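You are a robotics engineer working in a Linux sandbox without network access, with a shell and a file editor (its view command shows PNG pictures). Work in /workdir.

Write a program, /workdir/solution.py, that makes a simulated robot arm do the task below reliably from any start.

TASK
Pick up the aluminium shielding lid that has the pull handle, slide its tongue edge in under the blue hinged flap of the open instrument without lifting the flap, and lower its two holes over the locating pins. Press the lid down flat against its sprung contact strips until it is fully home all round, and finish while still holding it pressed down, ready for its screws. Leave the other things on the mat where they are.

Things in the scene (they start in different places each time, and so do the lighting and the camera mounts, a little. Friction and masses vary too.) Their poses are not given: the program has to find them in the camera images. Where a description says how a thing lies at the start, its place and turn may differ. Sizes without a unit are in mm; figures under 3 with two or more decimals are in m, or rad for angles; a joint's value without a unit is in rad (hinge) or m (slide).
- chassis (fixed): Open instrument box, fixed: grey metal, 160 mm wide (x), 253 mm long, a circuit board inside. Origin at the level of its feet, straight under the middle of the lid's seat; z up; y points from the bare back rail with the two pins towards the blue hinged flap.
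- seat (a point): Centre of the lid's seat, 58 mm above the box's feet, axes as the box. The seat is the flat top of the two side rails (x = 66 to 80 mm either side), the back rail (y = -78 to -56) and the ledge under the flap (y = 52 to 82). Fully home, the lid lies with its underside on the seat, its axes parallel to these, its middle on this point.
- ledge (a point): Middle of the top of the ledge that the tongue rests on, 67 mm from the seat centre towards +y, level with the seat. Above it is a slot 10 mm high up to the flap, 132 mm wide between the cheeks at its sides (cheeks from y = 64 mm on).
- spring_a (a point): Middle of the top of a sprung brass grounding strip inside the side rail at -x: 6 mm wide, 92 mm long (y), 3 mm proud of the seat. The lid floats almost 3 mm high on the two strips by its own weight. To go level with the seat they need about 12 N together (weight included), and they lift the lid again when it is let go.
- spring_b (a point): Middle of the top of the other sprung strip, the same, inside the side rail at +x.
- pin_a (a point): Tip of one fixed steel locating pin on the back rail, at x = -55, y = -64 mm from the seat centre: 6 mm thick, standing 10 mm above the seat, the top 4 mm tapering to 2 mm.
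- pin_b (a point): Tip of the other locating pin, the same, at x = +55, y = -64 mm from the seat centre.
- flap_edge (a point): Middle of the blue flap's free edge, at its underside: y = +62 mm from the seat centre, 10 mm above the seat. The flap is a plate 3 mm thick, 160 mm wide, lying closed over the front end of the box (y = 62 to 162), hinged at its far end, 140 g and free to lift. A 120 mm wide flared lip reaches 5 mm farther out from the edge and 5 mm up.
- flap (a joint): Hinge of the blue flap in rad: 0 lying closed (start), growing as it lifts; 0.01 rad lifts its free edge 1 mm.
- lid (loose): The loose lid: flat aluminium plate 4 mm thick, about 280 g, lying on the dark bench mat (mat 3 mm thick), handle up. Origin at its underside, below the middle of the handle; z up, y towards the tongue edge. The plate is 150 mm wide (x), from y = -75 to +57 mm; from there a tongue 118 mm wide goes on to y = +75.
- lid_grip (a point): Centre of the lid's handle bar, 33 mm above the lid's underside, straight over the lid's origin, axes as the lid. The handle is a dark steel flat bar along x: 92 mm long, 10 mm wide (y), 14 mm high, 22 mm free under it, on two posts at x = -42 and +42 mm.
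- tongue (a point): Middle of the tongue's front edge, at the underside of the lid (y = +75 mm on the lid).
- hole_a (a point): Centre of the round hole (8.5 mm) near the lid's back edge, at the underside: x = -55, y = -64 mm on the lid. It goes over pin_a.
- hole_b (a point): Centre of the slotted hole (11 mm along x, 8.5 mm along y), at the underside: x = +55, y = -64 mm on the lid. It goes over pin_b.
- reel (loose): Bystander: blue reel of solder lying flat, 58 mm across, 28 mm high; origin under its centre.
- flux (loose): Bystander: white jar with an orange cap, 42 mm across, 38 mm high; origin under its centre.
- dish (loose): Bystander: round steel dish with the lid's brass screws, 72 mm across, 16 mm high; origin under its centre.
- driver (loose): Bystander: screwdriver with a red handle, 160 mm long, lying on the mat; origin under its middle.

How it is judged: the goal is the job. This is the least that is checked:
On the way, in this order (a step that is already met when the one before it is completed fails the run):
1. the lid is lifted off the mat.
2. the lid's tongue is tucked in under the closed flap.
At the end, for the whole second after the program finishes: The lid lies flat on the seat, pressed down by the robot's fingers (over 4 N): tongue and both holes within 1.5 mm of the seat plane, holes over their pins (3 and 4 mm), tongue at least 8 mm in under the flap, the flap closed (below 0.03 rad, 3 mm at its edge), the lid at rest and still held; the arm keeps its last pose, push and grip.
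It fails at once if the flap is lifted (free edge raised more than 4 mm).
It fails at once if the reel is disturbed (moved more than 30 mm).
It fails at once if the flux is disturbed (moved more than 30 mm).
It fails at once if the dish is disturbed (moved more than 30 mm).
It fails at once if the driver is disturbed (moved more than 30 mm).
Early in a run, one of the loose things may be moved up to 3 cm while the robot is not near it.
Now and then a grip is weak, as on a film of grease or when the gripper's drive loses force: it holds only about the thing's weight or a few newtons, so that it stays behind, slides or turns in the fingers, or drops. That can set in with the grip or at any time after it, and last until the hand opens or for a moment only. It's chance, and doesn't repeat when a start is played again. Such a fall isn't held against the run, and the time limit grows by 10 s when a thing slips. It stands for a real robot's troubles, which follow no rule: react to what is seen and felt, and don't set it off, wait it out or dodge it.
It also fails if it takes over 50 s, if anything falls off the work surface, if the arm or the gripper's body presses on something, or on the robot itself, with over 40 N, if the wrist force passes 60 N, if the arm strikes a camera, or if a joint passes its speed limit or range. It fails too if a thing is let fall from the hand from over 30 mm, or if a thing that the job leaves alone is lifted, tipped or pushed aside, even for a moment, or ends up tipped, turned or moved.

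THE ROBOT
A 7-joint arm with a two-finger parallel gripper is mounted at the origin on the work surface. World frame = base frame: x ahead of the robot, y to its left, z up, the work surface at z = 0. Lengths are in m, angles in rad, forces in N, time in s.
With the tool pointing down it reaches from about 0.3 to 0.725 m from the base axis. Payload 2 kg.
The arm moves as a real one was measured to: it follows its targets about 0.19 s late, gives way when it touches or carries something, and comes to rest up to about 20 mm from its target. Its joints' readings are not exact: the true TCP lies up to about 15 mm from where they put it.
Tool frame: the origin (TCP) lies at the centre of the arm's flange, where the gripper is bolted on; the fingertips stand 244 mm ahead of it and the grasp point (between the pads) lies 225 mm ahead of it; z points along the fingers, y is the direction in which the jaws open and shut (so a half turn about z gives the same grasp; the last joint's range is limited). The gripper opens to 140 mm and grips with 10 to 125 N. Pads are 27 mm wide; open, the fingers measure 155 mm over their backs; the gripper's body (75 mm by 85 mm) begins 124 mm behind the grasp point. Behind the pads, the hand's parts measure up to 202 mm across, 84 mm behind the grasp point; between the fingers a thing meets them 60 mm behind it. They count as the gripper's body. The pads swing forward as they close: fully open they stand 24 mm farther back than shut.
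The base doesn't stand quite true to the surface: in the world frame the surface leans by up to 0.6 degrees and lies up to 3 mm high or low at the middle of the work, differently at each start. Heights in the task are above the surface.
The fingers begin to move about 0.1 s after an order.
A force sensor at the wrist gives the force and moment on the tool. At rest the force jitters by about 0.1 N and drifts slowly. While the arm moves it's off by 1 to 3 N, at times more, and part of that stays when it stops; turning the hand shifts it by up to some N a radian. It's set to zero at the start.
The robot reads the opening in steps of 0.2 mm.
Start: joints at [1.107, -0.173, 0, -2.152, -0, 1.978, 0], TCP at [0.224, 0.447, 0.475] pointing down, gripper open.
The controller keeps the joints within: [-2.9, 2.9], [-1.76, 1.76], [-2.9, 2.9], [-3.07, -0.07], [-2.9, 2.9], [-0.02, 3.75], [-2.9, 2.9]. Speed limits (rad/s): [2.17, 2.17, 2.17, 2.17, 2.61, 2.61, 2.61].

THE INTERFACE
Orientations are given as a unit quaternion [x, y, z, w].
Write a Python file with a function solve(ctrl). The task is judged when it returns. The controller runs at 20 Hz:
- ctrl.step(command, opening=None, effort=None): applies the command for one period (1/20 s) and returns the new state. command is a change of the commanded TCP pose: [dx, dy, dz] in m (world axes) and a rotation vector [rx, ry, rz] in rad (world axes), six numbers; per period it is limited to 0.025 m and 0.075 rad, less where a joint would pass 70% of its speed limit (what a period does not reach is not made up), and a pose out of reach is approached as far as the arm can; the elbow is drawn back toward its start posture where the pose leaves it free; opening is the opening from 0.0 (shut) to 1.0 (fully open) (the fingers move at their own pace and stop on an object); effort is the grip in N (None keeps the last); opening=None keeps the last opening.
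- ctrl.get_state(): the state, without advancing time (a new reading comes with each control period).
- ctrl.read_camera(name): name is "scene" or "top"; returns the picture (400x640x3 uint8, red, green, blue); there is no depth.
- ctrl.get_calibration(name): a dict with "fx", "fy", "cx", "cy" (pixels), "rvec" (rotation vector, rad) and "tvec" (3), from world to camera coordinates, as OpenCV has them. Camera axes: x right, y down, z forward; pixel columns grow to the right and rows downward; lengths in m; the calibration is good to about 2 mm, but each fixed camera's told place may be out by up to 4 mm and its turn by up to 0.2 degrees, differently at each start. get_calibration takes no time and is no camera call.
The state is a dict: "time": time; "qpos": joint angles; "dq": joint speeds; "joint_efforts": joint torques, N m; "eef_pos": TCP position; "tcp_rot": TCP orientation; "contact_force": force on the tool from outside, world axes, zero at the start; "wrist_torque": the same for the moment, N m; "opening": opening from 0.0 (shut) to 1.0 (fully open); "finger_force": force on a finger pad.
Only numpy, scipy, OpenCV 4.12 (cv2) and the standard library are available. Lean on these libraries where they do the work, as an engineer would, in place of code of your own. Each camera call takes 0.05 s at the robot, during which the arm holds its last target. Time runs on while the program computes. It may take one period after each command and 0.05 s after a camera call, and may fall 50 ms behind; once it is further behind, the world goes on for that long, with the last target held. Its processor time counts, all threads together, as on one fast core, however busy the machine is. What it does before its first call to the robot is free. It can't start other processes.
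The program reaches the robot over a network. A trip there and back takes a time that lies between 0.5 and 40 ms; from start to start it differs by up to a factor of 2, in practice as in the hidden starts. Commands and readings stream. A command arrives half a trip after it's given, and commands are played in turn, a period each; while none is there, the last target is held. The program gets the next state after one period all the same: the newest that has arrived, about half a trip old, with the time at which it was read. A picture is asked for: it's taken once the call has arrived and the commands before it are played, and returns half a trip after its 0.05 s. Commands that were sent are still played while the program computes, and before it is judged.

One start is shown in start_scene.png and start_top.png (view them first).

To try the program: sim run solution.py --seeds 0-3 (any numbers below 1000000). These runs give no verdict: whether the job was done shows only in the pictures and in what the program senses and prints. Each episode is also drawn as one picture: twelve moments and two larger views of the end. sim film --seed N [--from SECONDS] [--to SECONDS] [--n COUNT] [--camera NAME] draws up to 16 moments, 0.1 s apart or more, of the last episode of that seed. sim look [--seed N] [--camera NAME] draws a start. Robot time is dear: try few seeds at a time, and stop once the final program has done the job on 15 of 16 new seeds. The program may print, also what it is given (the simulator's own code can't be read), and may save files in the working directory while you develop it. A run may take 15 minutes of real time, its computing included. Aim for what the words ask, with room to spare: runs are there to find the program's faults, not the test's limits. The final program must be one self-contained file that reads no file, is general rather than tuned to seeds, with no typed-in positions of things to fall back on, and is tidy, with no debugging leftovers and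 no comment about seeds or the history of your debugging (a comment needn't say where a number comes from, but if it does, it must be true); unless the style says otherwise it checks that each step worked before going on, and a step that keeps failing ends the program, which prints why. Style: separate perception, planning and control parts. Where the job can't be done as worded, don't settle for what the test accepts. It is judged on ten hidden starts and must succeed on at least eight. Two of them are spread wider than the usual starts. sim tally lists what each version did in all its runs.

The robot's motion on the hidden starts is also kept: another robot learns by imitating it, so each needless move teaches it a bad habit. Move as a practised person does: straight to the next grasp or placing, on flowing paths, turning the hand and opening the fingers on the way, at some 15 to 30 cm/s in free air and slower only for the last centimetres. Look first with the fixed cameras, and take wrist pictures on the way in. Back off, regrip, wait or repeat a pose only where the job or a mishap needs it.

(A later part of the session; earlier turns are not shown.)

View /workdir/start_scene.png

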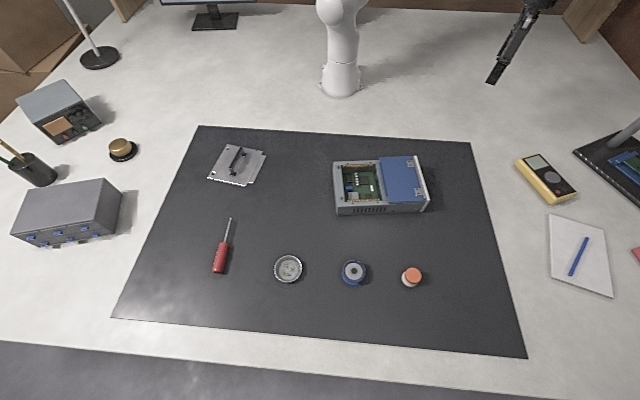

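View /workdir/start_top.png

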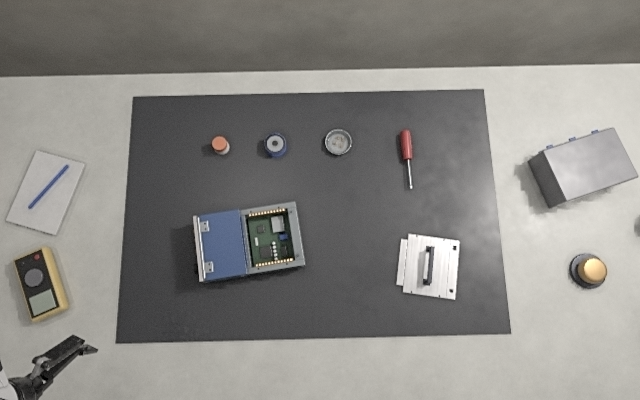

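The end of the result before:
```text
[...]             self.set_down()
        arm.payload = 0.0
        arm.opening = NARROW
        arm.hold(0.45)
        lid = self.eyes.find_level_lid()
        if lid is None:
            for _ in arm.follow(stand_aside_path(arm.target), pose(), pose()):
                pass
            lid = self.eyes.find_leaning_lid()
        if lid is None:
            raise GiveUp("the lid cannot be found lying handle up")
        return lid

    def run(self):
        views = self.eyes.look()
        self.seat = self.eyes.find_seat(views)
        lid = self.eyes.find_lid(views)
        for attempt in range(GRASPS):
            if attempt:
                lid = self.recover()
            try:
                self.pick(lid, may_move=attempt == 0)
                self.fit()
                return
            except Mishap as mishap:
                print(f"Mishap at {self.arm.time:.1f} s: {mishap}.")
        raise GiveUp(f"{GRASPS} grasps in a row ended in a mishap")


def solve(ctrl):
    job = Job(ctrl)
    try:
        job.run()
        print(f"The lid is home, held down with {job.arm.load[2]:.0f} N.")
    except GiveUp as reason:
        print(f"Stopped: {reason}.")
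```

```bash
cd /workdir && sim run solution.py --seeds 108-115; cat ends.py; ls -t pics | head -12
```

```text
seed 108: ran (13.43 s, 0.12 s of it while the program computed)
  peaks (forces smoothed over 0.04 s; joint_speed as a share of its limit): {'wrist_N': 30.34, 'joint_speed': 0.33}
  printed:
    The lid is home, held down with 33 N.
seed 109: ran (14.08 s, 0.12 s of it while the program computed)
  peaks (forces smoothed over 0.04 s; joint_speed as a share of its limit): {'wrist_N': 29.55, 'joint_speed': 0.36}
  printed:
    The lid is home, held down with 32 N.
seed 110: ran (15.27 s, 0.08 s of it while the program computed)
  peaks (forces smoothed over 0.04 s; joint_speed as a share of its limit): {'wrist_N': 31.79, 'joint_speed': 0.68}
  printed:
    The lid is home, held down with 29 N.
seed 111: ran (23.04 s, 1.57 s of it while the program computed)
  peaks (forces smoothed over 0.04 s; joint_speed as a share of its limit): {'wrist_N': 29.22, 'joint_speed': 0.4}
  printed:
    Mishap at 12.9 s: the grip went weak.
    The lid is home, held down with 33 N.
seed 112: ran (13.87 s, 0.1 s of it while the program computed)
  peaks (forces smoothed over 0.04 s; joint_speed as a share of its limit): {'wrist_N': 30.62, 'joint_speed': 0.33}
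  printed:
    The lid is home, held down with 33 N.
seed 113: ran (17.47 s, 0.17 s of it while the program computed)
  peaks (forces smoothed over 0.04 s; joint_speed as a share of its limit): {'wrist_N': 31.07, 'joint_speed': 0.35}
  printed:
    The lid is home, held down with 33 N.
seed 114: ran (14.62 s, 0.1 s of it while the program computed)
  peaks (forces smoothed over 0.04 s; joint_speed as a share of its limit): {'wrist_N': 28.67, 'joint_speed': 0.38}
  printed:
    The lid is home, held down with 31 N.
seed 115: ran (21.03 s, 0.27 s of it while the program computed)
  peaks (forces smoothed over 0.04 s; joint_speed as a share of its limit): {'wrist_N': 29.55, 'joint_speed': 0.33}
  printed:
    Mishap at 9.0 s: the grip went weak.
    The lid is home, held down with 32 N.
seed 108 drawn, picture: /workdir/pics/film_61_108.png
seed 109 drawn, picture: /workdir/pics/film_61_109.png
seed 110 drawn, picture: /workdir/pics/film_61_110.png
seed 111 drawn, picture: /workdir/pics/film_61_111.png
seed 112 drawn, picture: /workdir/pics/film_61_112.png
seed 113 drawn, picture: /workdir/pics/film_61_113.png
seed 114 drawn, picture: /workdir/pics/film_61_114.png
seed 115 drawn, picture: /workdir/pics/film_61_115.png
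8 run
import cv2,sys,numpy as np
o=[]
for f in sys.argv[1:]:
    im=cv2.imread(f)[675:,600:];b=im.astype(int);m=((b[...,0]-b[...,2])>22).astype(np.uint8);m[:,:180]=0;m[:,500:]=0
    n,l,st,c=cv2.connectedComponentsWithStats(m);x,y=c[1+np.argmax(st[1:,4])]
    t=cv2.resize(cv2.getRectSubPix(im,(160,120),(x-35,y-5)),None,fx=3,fy=3,interpolation=cv2.INTER_CUBIC);cv2.putText(t,f[-7:-4],(5,25),0,.8,(0,255,255),2);o.append(t)
cv2.imwrite('pics/z.png',np.vstack([np.hstack(o[i:i+4]) for i in range(0,len(o),4)]))
film_61_115.png
film_61_114.png
film_61_113.png
film_61_112.png
film_61_111.png
film_61_110.png
film_61_109.png
film_61_108.png
part_4_103.png
z.png
film_53_107.png
film_53_106.png
```

```bash
cd /workdir && python3 ends.py pics/film_61_1??.png && sim tally | tail -40
```

View /workdir/pics/z.png

View /workdir/pics/film_61_111.png

View /workdir/pics/film_61_115.png

```text
versions 1-10: 30 runs
version 11, dev.py: 1 runs, on seeds 14; peak wrist force 23 N, highest fall 24 mm, largest shift of a thing to be left alone 1 mm
version 12, dev.py: 1 runs, on seeds 15; peak wrist force 28 N, highest fall 22 mm, largest shift of a thing to be left alone 0 mm
version 13, dev.py: 1 runs, on seeds 16; peak wrist force 29 N, highest fall 20 mm, largest shift of a thing to be left alone 0 mm
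version 14, dev.py: 1 runs, on seeds 17; peak wrist force 32 N, highest fall 0 mm, largest shift of a thing to be left alone 0 mm
version 15, dev.py: 1 runs, on seeds 18; peak wrist force 31 N, highest fall 0 mm, largest shift of a thing to be left alone 0 mm
version 16, dev.py: 1 runs, on seeds 19; peak wrist force 27 N, highest fall 0 mm, largest shift of a thing to be left alone 0 mm
version 17, dev.py: 1 runs, on seeds 20; peak wrist force 30 N, highest fall 0 mm, largest shift of a thing to be left alone 0 mm
version 18, dev.py: 5 runs, on seeds 1-2,9-11; peak wrist force 35 N, highest fall 10 mm, largest shift of a thing to be left alone 92 mm
version 19, dev.py: 1 runs, on seeds 1; peak wrist force 31 N, highest fall 0 mm, largest shift of a thing to be left alone 0 mm
version 20, dev.py: 1 runs, on seeds 21; peak wrist force 30 N, highest fall 0 mm, largest shift of a thing to be left alone 0 mm
version 21, dev.py: 1 runs, on seeds 22; peak wrist force 28 N, highest fall 2 mm, largest shift of a thing to be left alone 0 mm
version 22, solution.py as it stands: 16 runs, on seeds 100-115; peak wrist force 32 N, highest fall 66 mm, largest shift of a thing to be left alone 0 mm
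```

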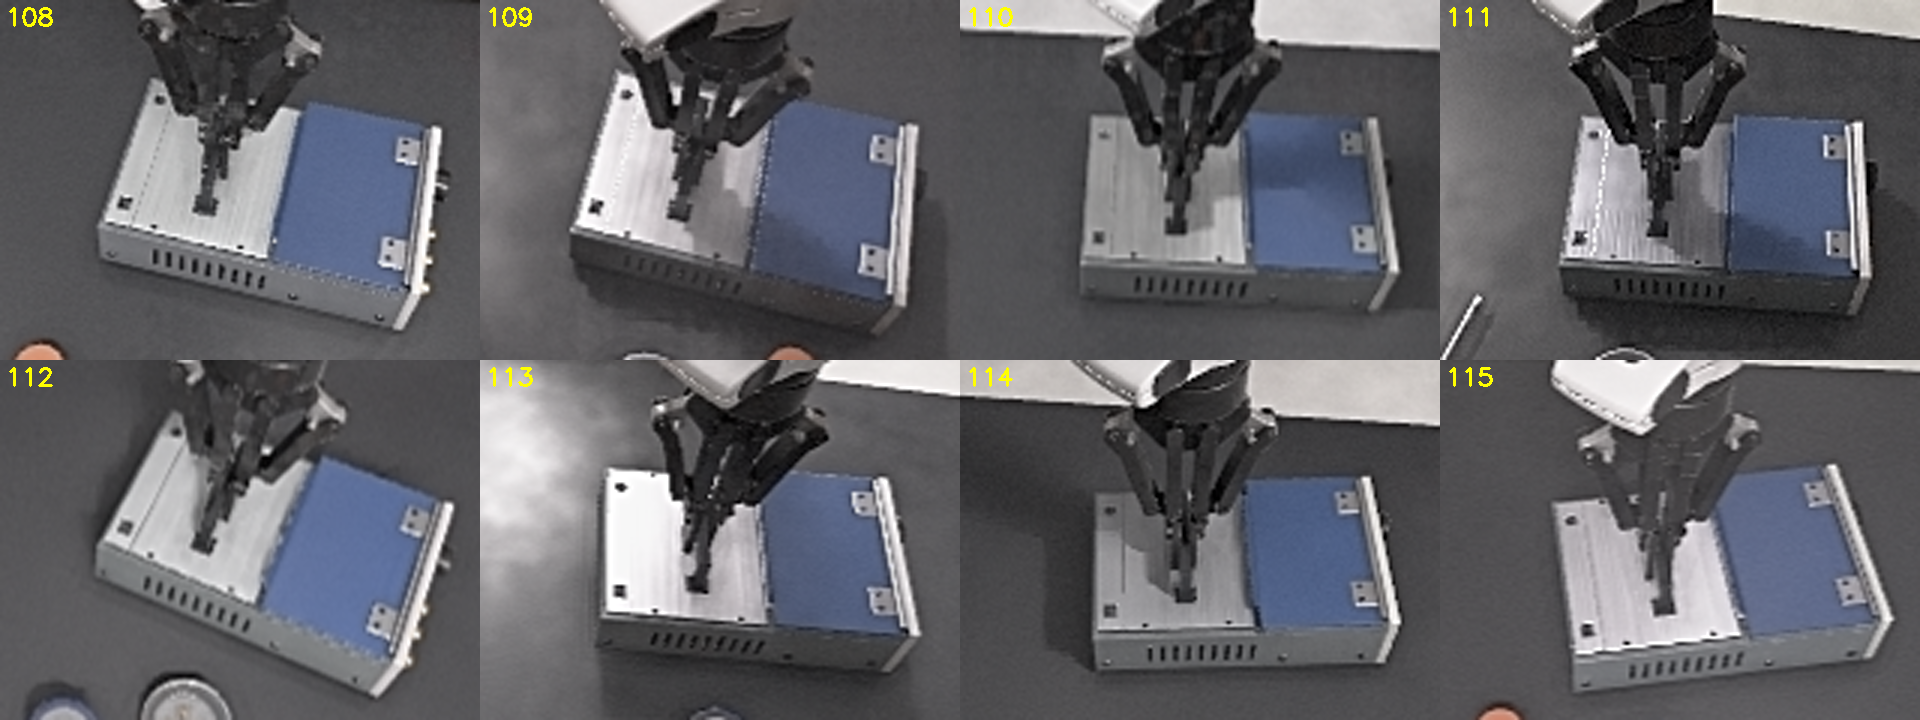

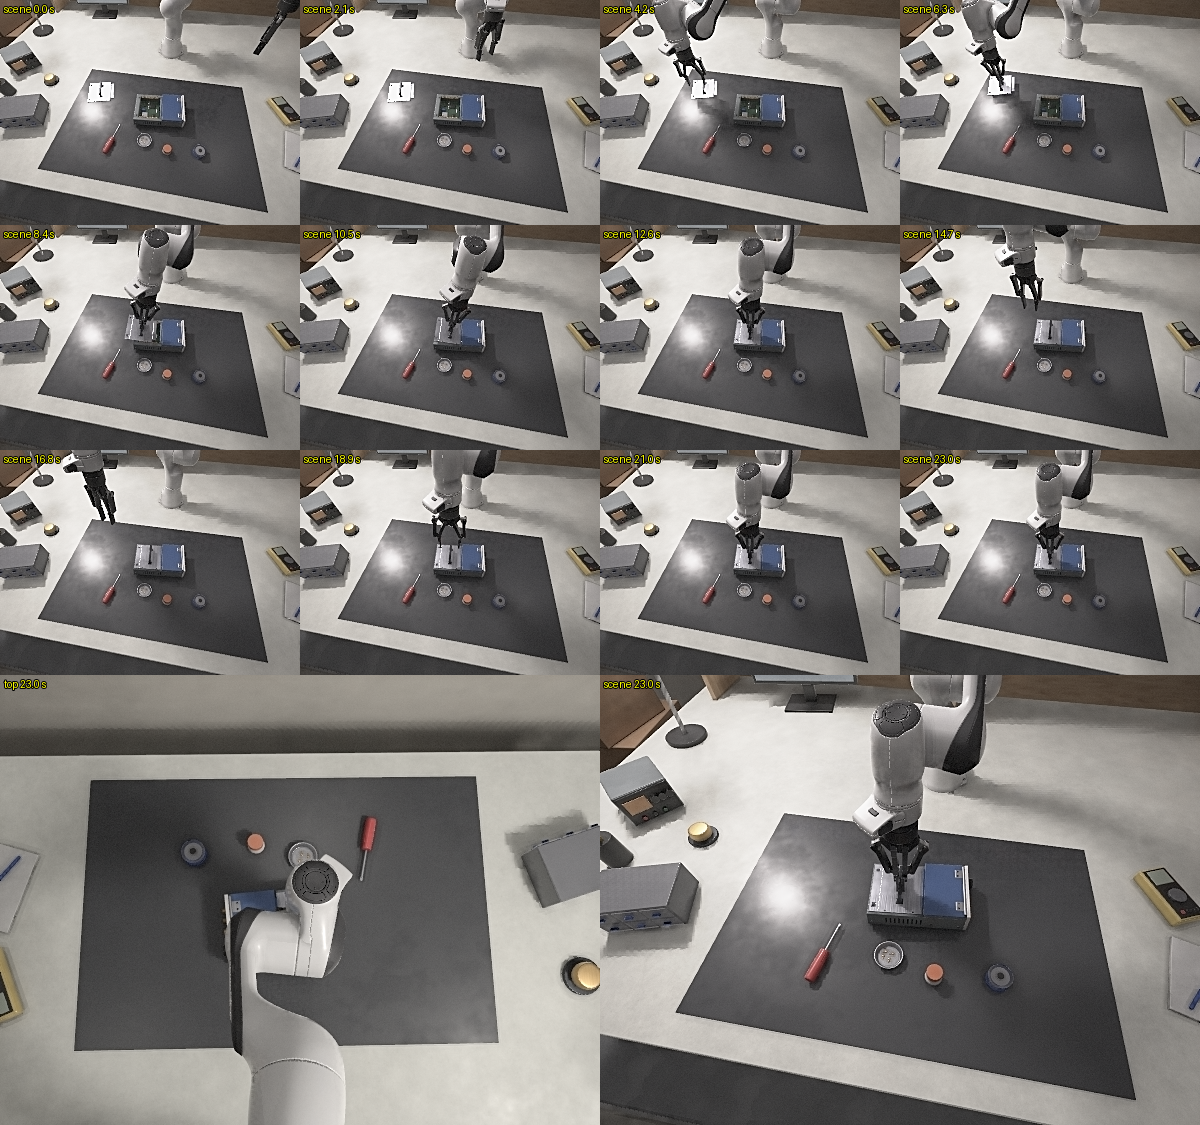

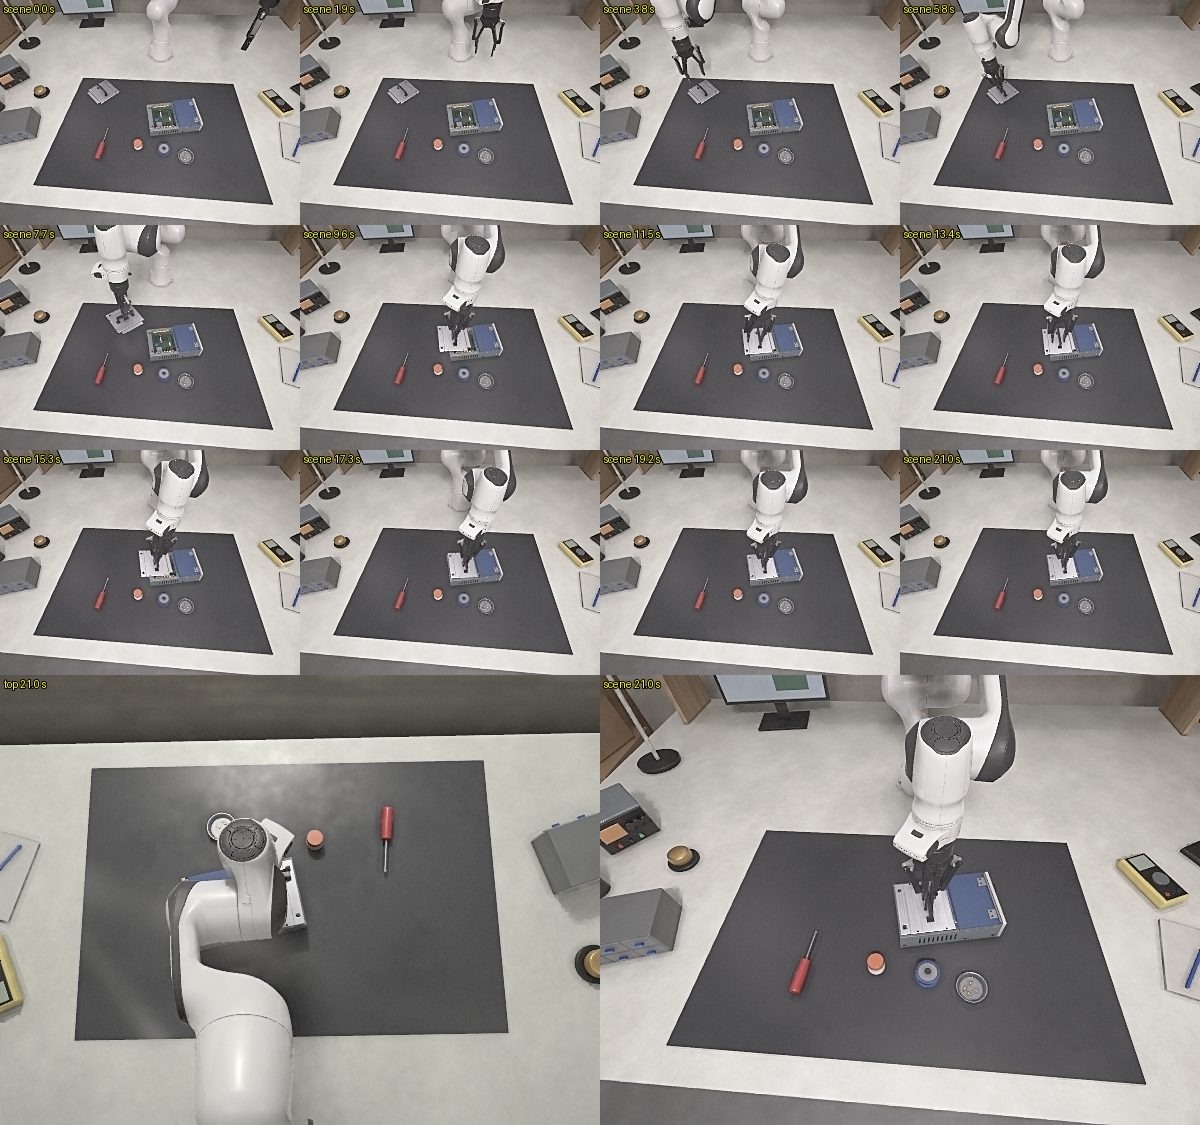

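```bash
cd /workdir && sim tally --help 2>&1 | head -20; sim tally | head -20; ls -lt --time-style=full-iso pics | grep film_ | head -40; ls -lt data | head -20
```

```text
usage: sim tally [-h] [program]

positional arguments:
  program

options:
  -h, --help  show this help message and exit
versions 1-10: 30 runs
version 11, dev.py: 1 runs, on seeds 14; peak wrist force 23 N, highest fall 24 mm, largest shift of a thing to be left alone 1 mm
version 12, dev.py: 1 runs, on seeds 15; peak wrist force 28 N, highest fall 22 mm, largest shift of a thing to be left alone 0 mm
version 13, dev.py: 1 runs, on seeds 16; peak wrist force 29 N, highest fall 20 mm, largest shift of a thing to be left alone 0 mm
version 14, dev.py: 1 runs, on seeds 17; peak wrist force 32 N, highest fall 0 mm, largest shift of a thing to be left alone 0 mm
version 15, dev.py: 1 runs, on seeds 18; peak wrist force 31 N, highest fall 0 mm, largest shift of a thing to be left alone 0 mm
version 16, dev.py: 1 runs, on seeds 19; peak wrist force 27 N, highest fall 0 mm, largest shift of a thing to be left alone 0 mm
version 17, dev.py: 1 runs, on seeds 20; peak wrist force 30 N, highest fall 0 mm, largest shift of a thing to be left alone 0 mm
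version 18, dev.py: 5 runs, on seeds 1-2,9-11; peak wrist force 35 N, highest fall 10 mm, largest shift of a thing to be left alone 92 mm
version 19, dev.py: 1 runs, on seeds 1; peak wrist force 31 N, highest fall 0 mm, largest shift of a thing to be left alone 0 mm
version 20, dev.py: 1 runs, on seeds 21; peak wrist force 30 N, highest fall 0 mm, largest shift of a thing to be left alone 0 mm
version 21, dev.py: 1 runs, on seeds 22; peak wrist force 28 N, highest fall 2 mm, largest shift of a thing to be left alone 0 mm
version 22, solution.py as it stands: 16 runs, on seeds 100-115; peak wrist force 32 N, highest fall 66 mm, largest shift of a thing to be left alone 0 mm
-rw-r--r-- 1 agent agent 1595047 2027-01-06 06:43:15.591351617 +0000 film_61_115.png
-rw-r--r-- 1 agent agent 1523899 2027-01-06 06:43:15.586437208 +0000 film_61_114.png
-rw-r--r-- 1 agent agent 1761528 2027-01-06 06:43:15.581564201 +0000 film_61_113.png
-rw-r--r-- 1 agent agent 1599233 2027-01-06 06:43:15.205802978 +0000 film_61_112.png
-rw-r--r-- 1 agent agent 1709036 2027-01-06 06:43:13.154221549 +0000 film_61_111.png
-rw-r--r-- 1 agent agent 1590828 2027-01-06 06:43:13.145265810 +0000 film_61_110.png
-rw-r--r-- 1 agent agent 1688637 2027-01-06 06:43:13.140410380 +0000 film_61_109.png
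-rw-r--r-- 1 agent agent 1628230 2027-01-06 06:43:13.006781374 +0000 film_61_108.png
-rw-r--r-- 1 agent agent 1733044 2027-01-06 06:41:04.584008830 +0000 film_53_107.png
-rw-r--r-- 1 agent agent 1655279 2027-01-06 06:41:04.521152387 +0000 film_53_106.png
-rw-r--r-- 1 agent agent 1585806 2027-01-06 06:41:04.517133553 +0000 film_53_105.png
-rw-r--r-- 1 agent agent 1684750 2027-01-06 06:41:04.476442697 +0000 film_53_104.png
-rw-r--r-- 1 agent agent 1637874 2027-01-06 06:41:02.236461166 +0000 film_53_103.png
-rw-r--r-- 1 agent agent 1583216 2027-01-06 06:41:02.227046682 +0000 film_53_102.png
-rw-r--r-- 1 agent agent 1726719 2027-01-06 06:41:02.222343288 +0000 film_53_101.png
-rw-r--r-- 1 agent agent 1741357 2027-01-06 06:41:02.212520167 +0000 film_53_100.png
-rw-r--r-- 1 agent agent 1632267 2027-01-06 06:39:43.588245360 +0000 film_45_22.png
-rw-r--r-- 1 agent agent 1525028 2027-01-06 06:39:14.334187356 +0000 film_44_21.png
-rw-r--r-- 1 agent agent 1656820 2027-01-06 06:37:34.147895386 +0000 film_43_1.png
-rw-r--r-- 1 agent agent 1744403 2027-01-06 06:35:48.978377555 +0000 film_42_11.png
-rw-r--r-- 1 agent agent 1666121 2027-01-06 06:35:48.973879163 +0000 film_42_10.png
-rw-r--r-- 1 agent agent 1654027 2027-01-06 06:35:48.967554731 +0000 film_42_9.png
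-rw-r--r-- 1 agent agent 1632884 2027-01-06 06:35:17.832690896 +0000 film_39_2.png
-rw-r--r-- 1 agent agent 1778397 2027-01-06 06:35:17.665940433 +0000 film_39_1.png
-rw-r--r-- 1 agent agent 1640002 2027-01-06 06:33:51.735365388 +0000 film_37_20.png
-rw-r--r-- 1 agent agent 1734304 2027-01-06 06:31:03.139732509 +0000 film_36_19.png
-rw-r--r-- 1 agent agent 1725171 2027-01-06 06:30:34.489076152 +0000 film_35_18.png
-rw-r--r-- 1 agent agent 1624544 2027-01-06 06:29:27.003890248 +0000 film_34_17.png
-rw-r--r-- 1 agent agent 1710046 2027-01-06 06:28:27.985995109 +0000 film_33_16.png
-rw-r--r-- 1 agent agent 1638260 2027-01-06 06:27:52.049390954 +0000 film_32_15.png
-rw-r--r-- 1 agent agent 1553839 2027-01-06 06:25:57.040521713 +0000 film_31_14.png
-rw-r--r-- 1 agent agent 1715595 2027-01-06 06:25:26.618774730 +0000 film_30_13.png
-rw-r--r-- 1 agent agent 1716701 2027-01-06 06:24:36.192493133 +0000 film_29_12.png
-rw-r--r-- 1 agent agent 1648226 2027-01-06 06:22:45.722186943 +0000 film_28_8.png
-rw-r--r-- 1 agent agent 1519929 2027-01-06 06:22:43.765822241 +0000 film_28_7.png
-rw-r--r-- 1 agent agent 1696061 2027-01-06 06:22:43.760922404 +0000 film_28_6.png
-rw-r--r-- 1 agent agent 1682990 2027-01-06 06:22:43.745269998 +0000 film_28_5.png
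-rw-r--r-- 1 agent agent 1733816 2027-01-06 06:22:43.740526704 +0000 film_28_4.png
-rw-r--r-- 1 agent agent 1670387 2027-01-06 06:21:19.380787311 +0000 film_23_0.png
-rw-r--r-- 1 agent agent 1667882 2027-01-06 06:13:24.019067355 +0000 film_22_10.png
total 320288
-rw-r--r-- 1 agent agent 10294535 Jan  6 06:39 run588069.pkl
-rw-r--r-- 1 agent agent 14251648 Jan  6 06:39 run513000.pkl
-rw-r--r-- 1 agent agent  7990233 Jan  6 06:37 run537060.pkl
-rw-r--r-- 1 agent agent  8002859 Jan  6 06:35 run573037.pkl
-rw-r--r-- 1 agent agent  7939662 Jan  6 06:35 run621043.pkl
-rw-r--r-- 1 agent agent  7969691 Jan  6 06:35 run638083.pkl
-rw-r--r-- 1 agent agent  9543860 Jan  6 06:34 run500052.pkl
-rw-r--r-- 1 agent agent  9579132 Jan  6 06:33 run523094.pkl
-rw-r--r-- 1 agent agent  8785664 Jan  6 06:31 run512156.pkl
-rw-r--r-- 1 agent agent 27059006 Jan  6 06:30 run595044.pkl
-rw-r--r-- 1 agent agent  8744907 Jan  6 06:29 run547039.pkl
-rw-r--r-- 1 agent agent  9664947 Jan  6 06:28 run617155.pkl
-rw-r--r-- 1 agent agent  9658987 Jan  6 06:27 run494089.pkl
-rw-r--r-- 1 agent agent 11094991 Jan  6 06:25 run490076.pkl
-rw-r--r-- 1 agent agent 14536364 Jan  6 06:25 run560005.pkl
-rw-r--r-- 1 agent agent  9602502 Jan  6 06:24 run600026.pkl
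-rw-r--r-- 1 agent agent      670 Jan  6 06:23 dyn615050.pkl
-rw-r--r-- 1 agent agent      670 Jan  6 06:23 dyn533020.pkl
-rw-r--r-- 1 agent agent      670 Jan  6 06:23 dyn554205.pkl
```

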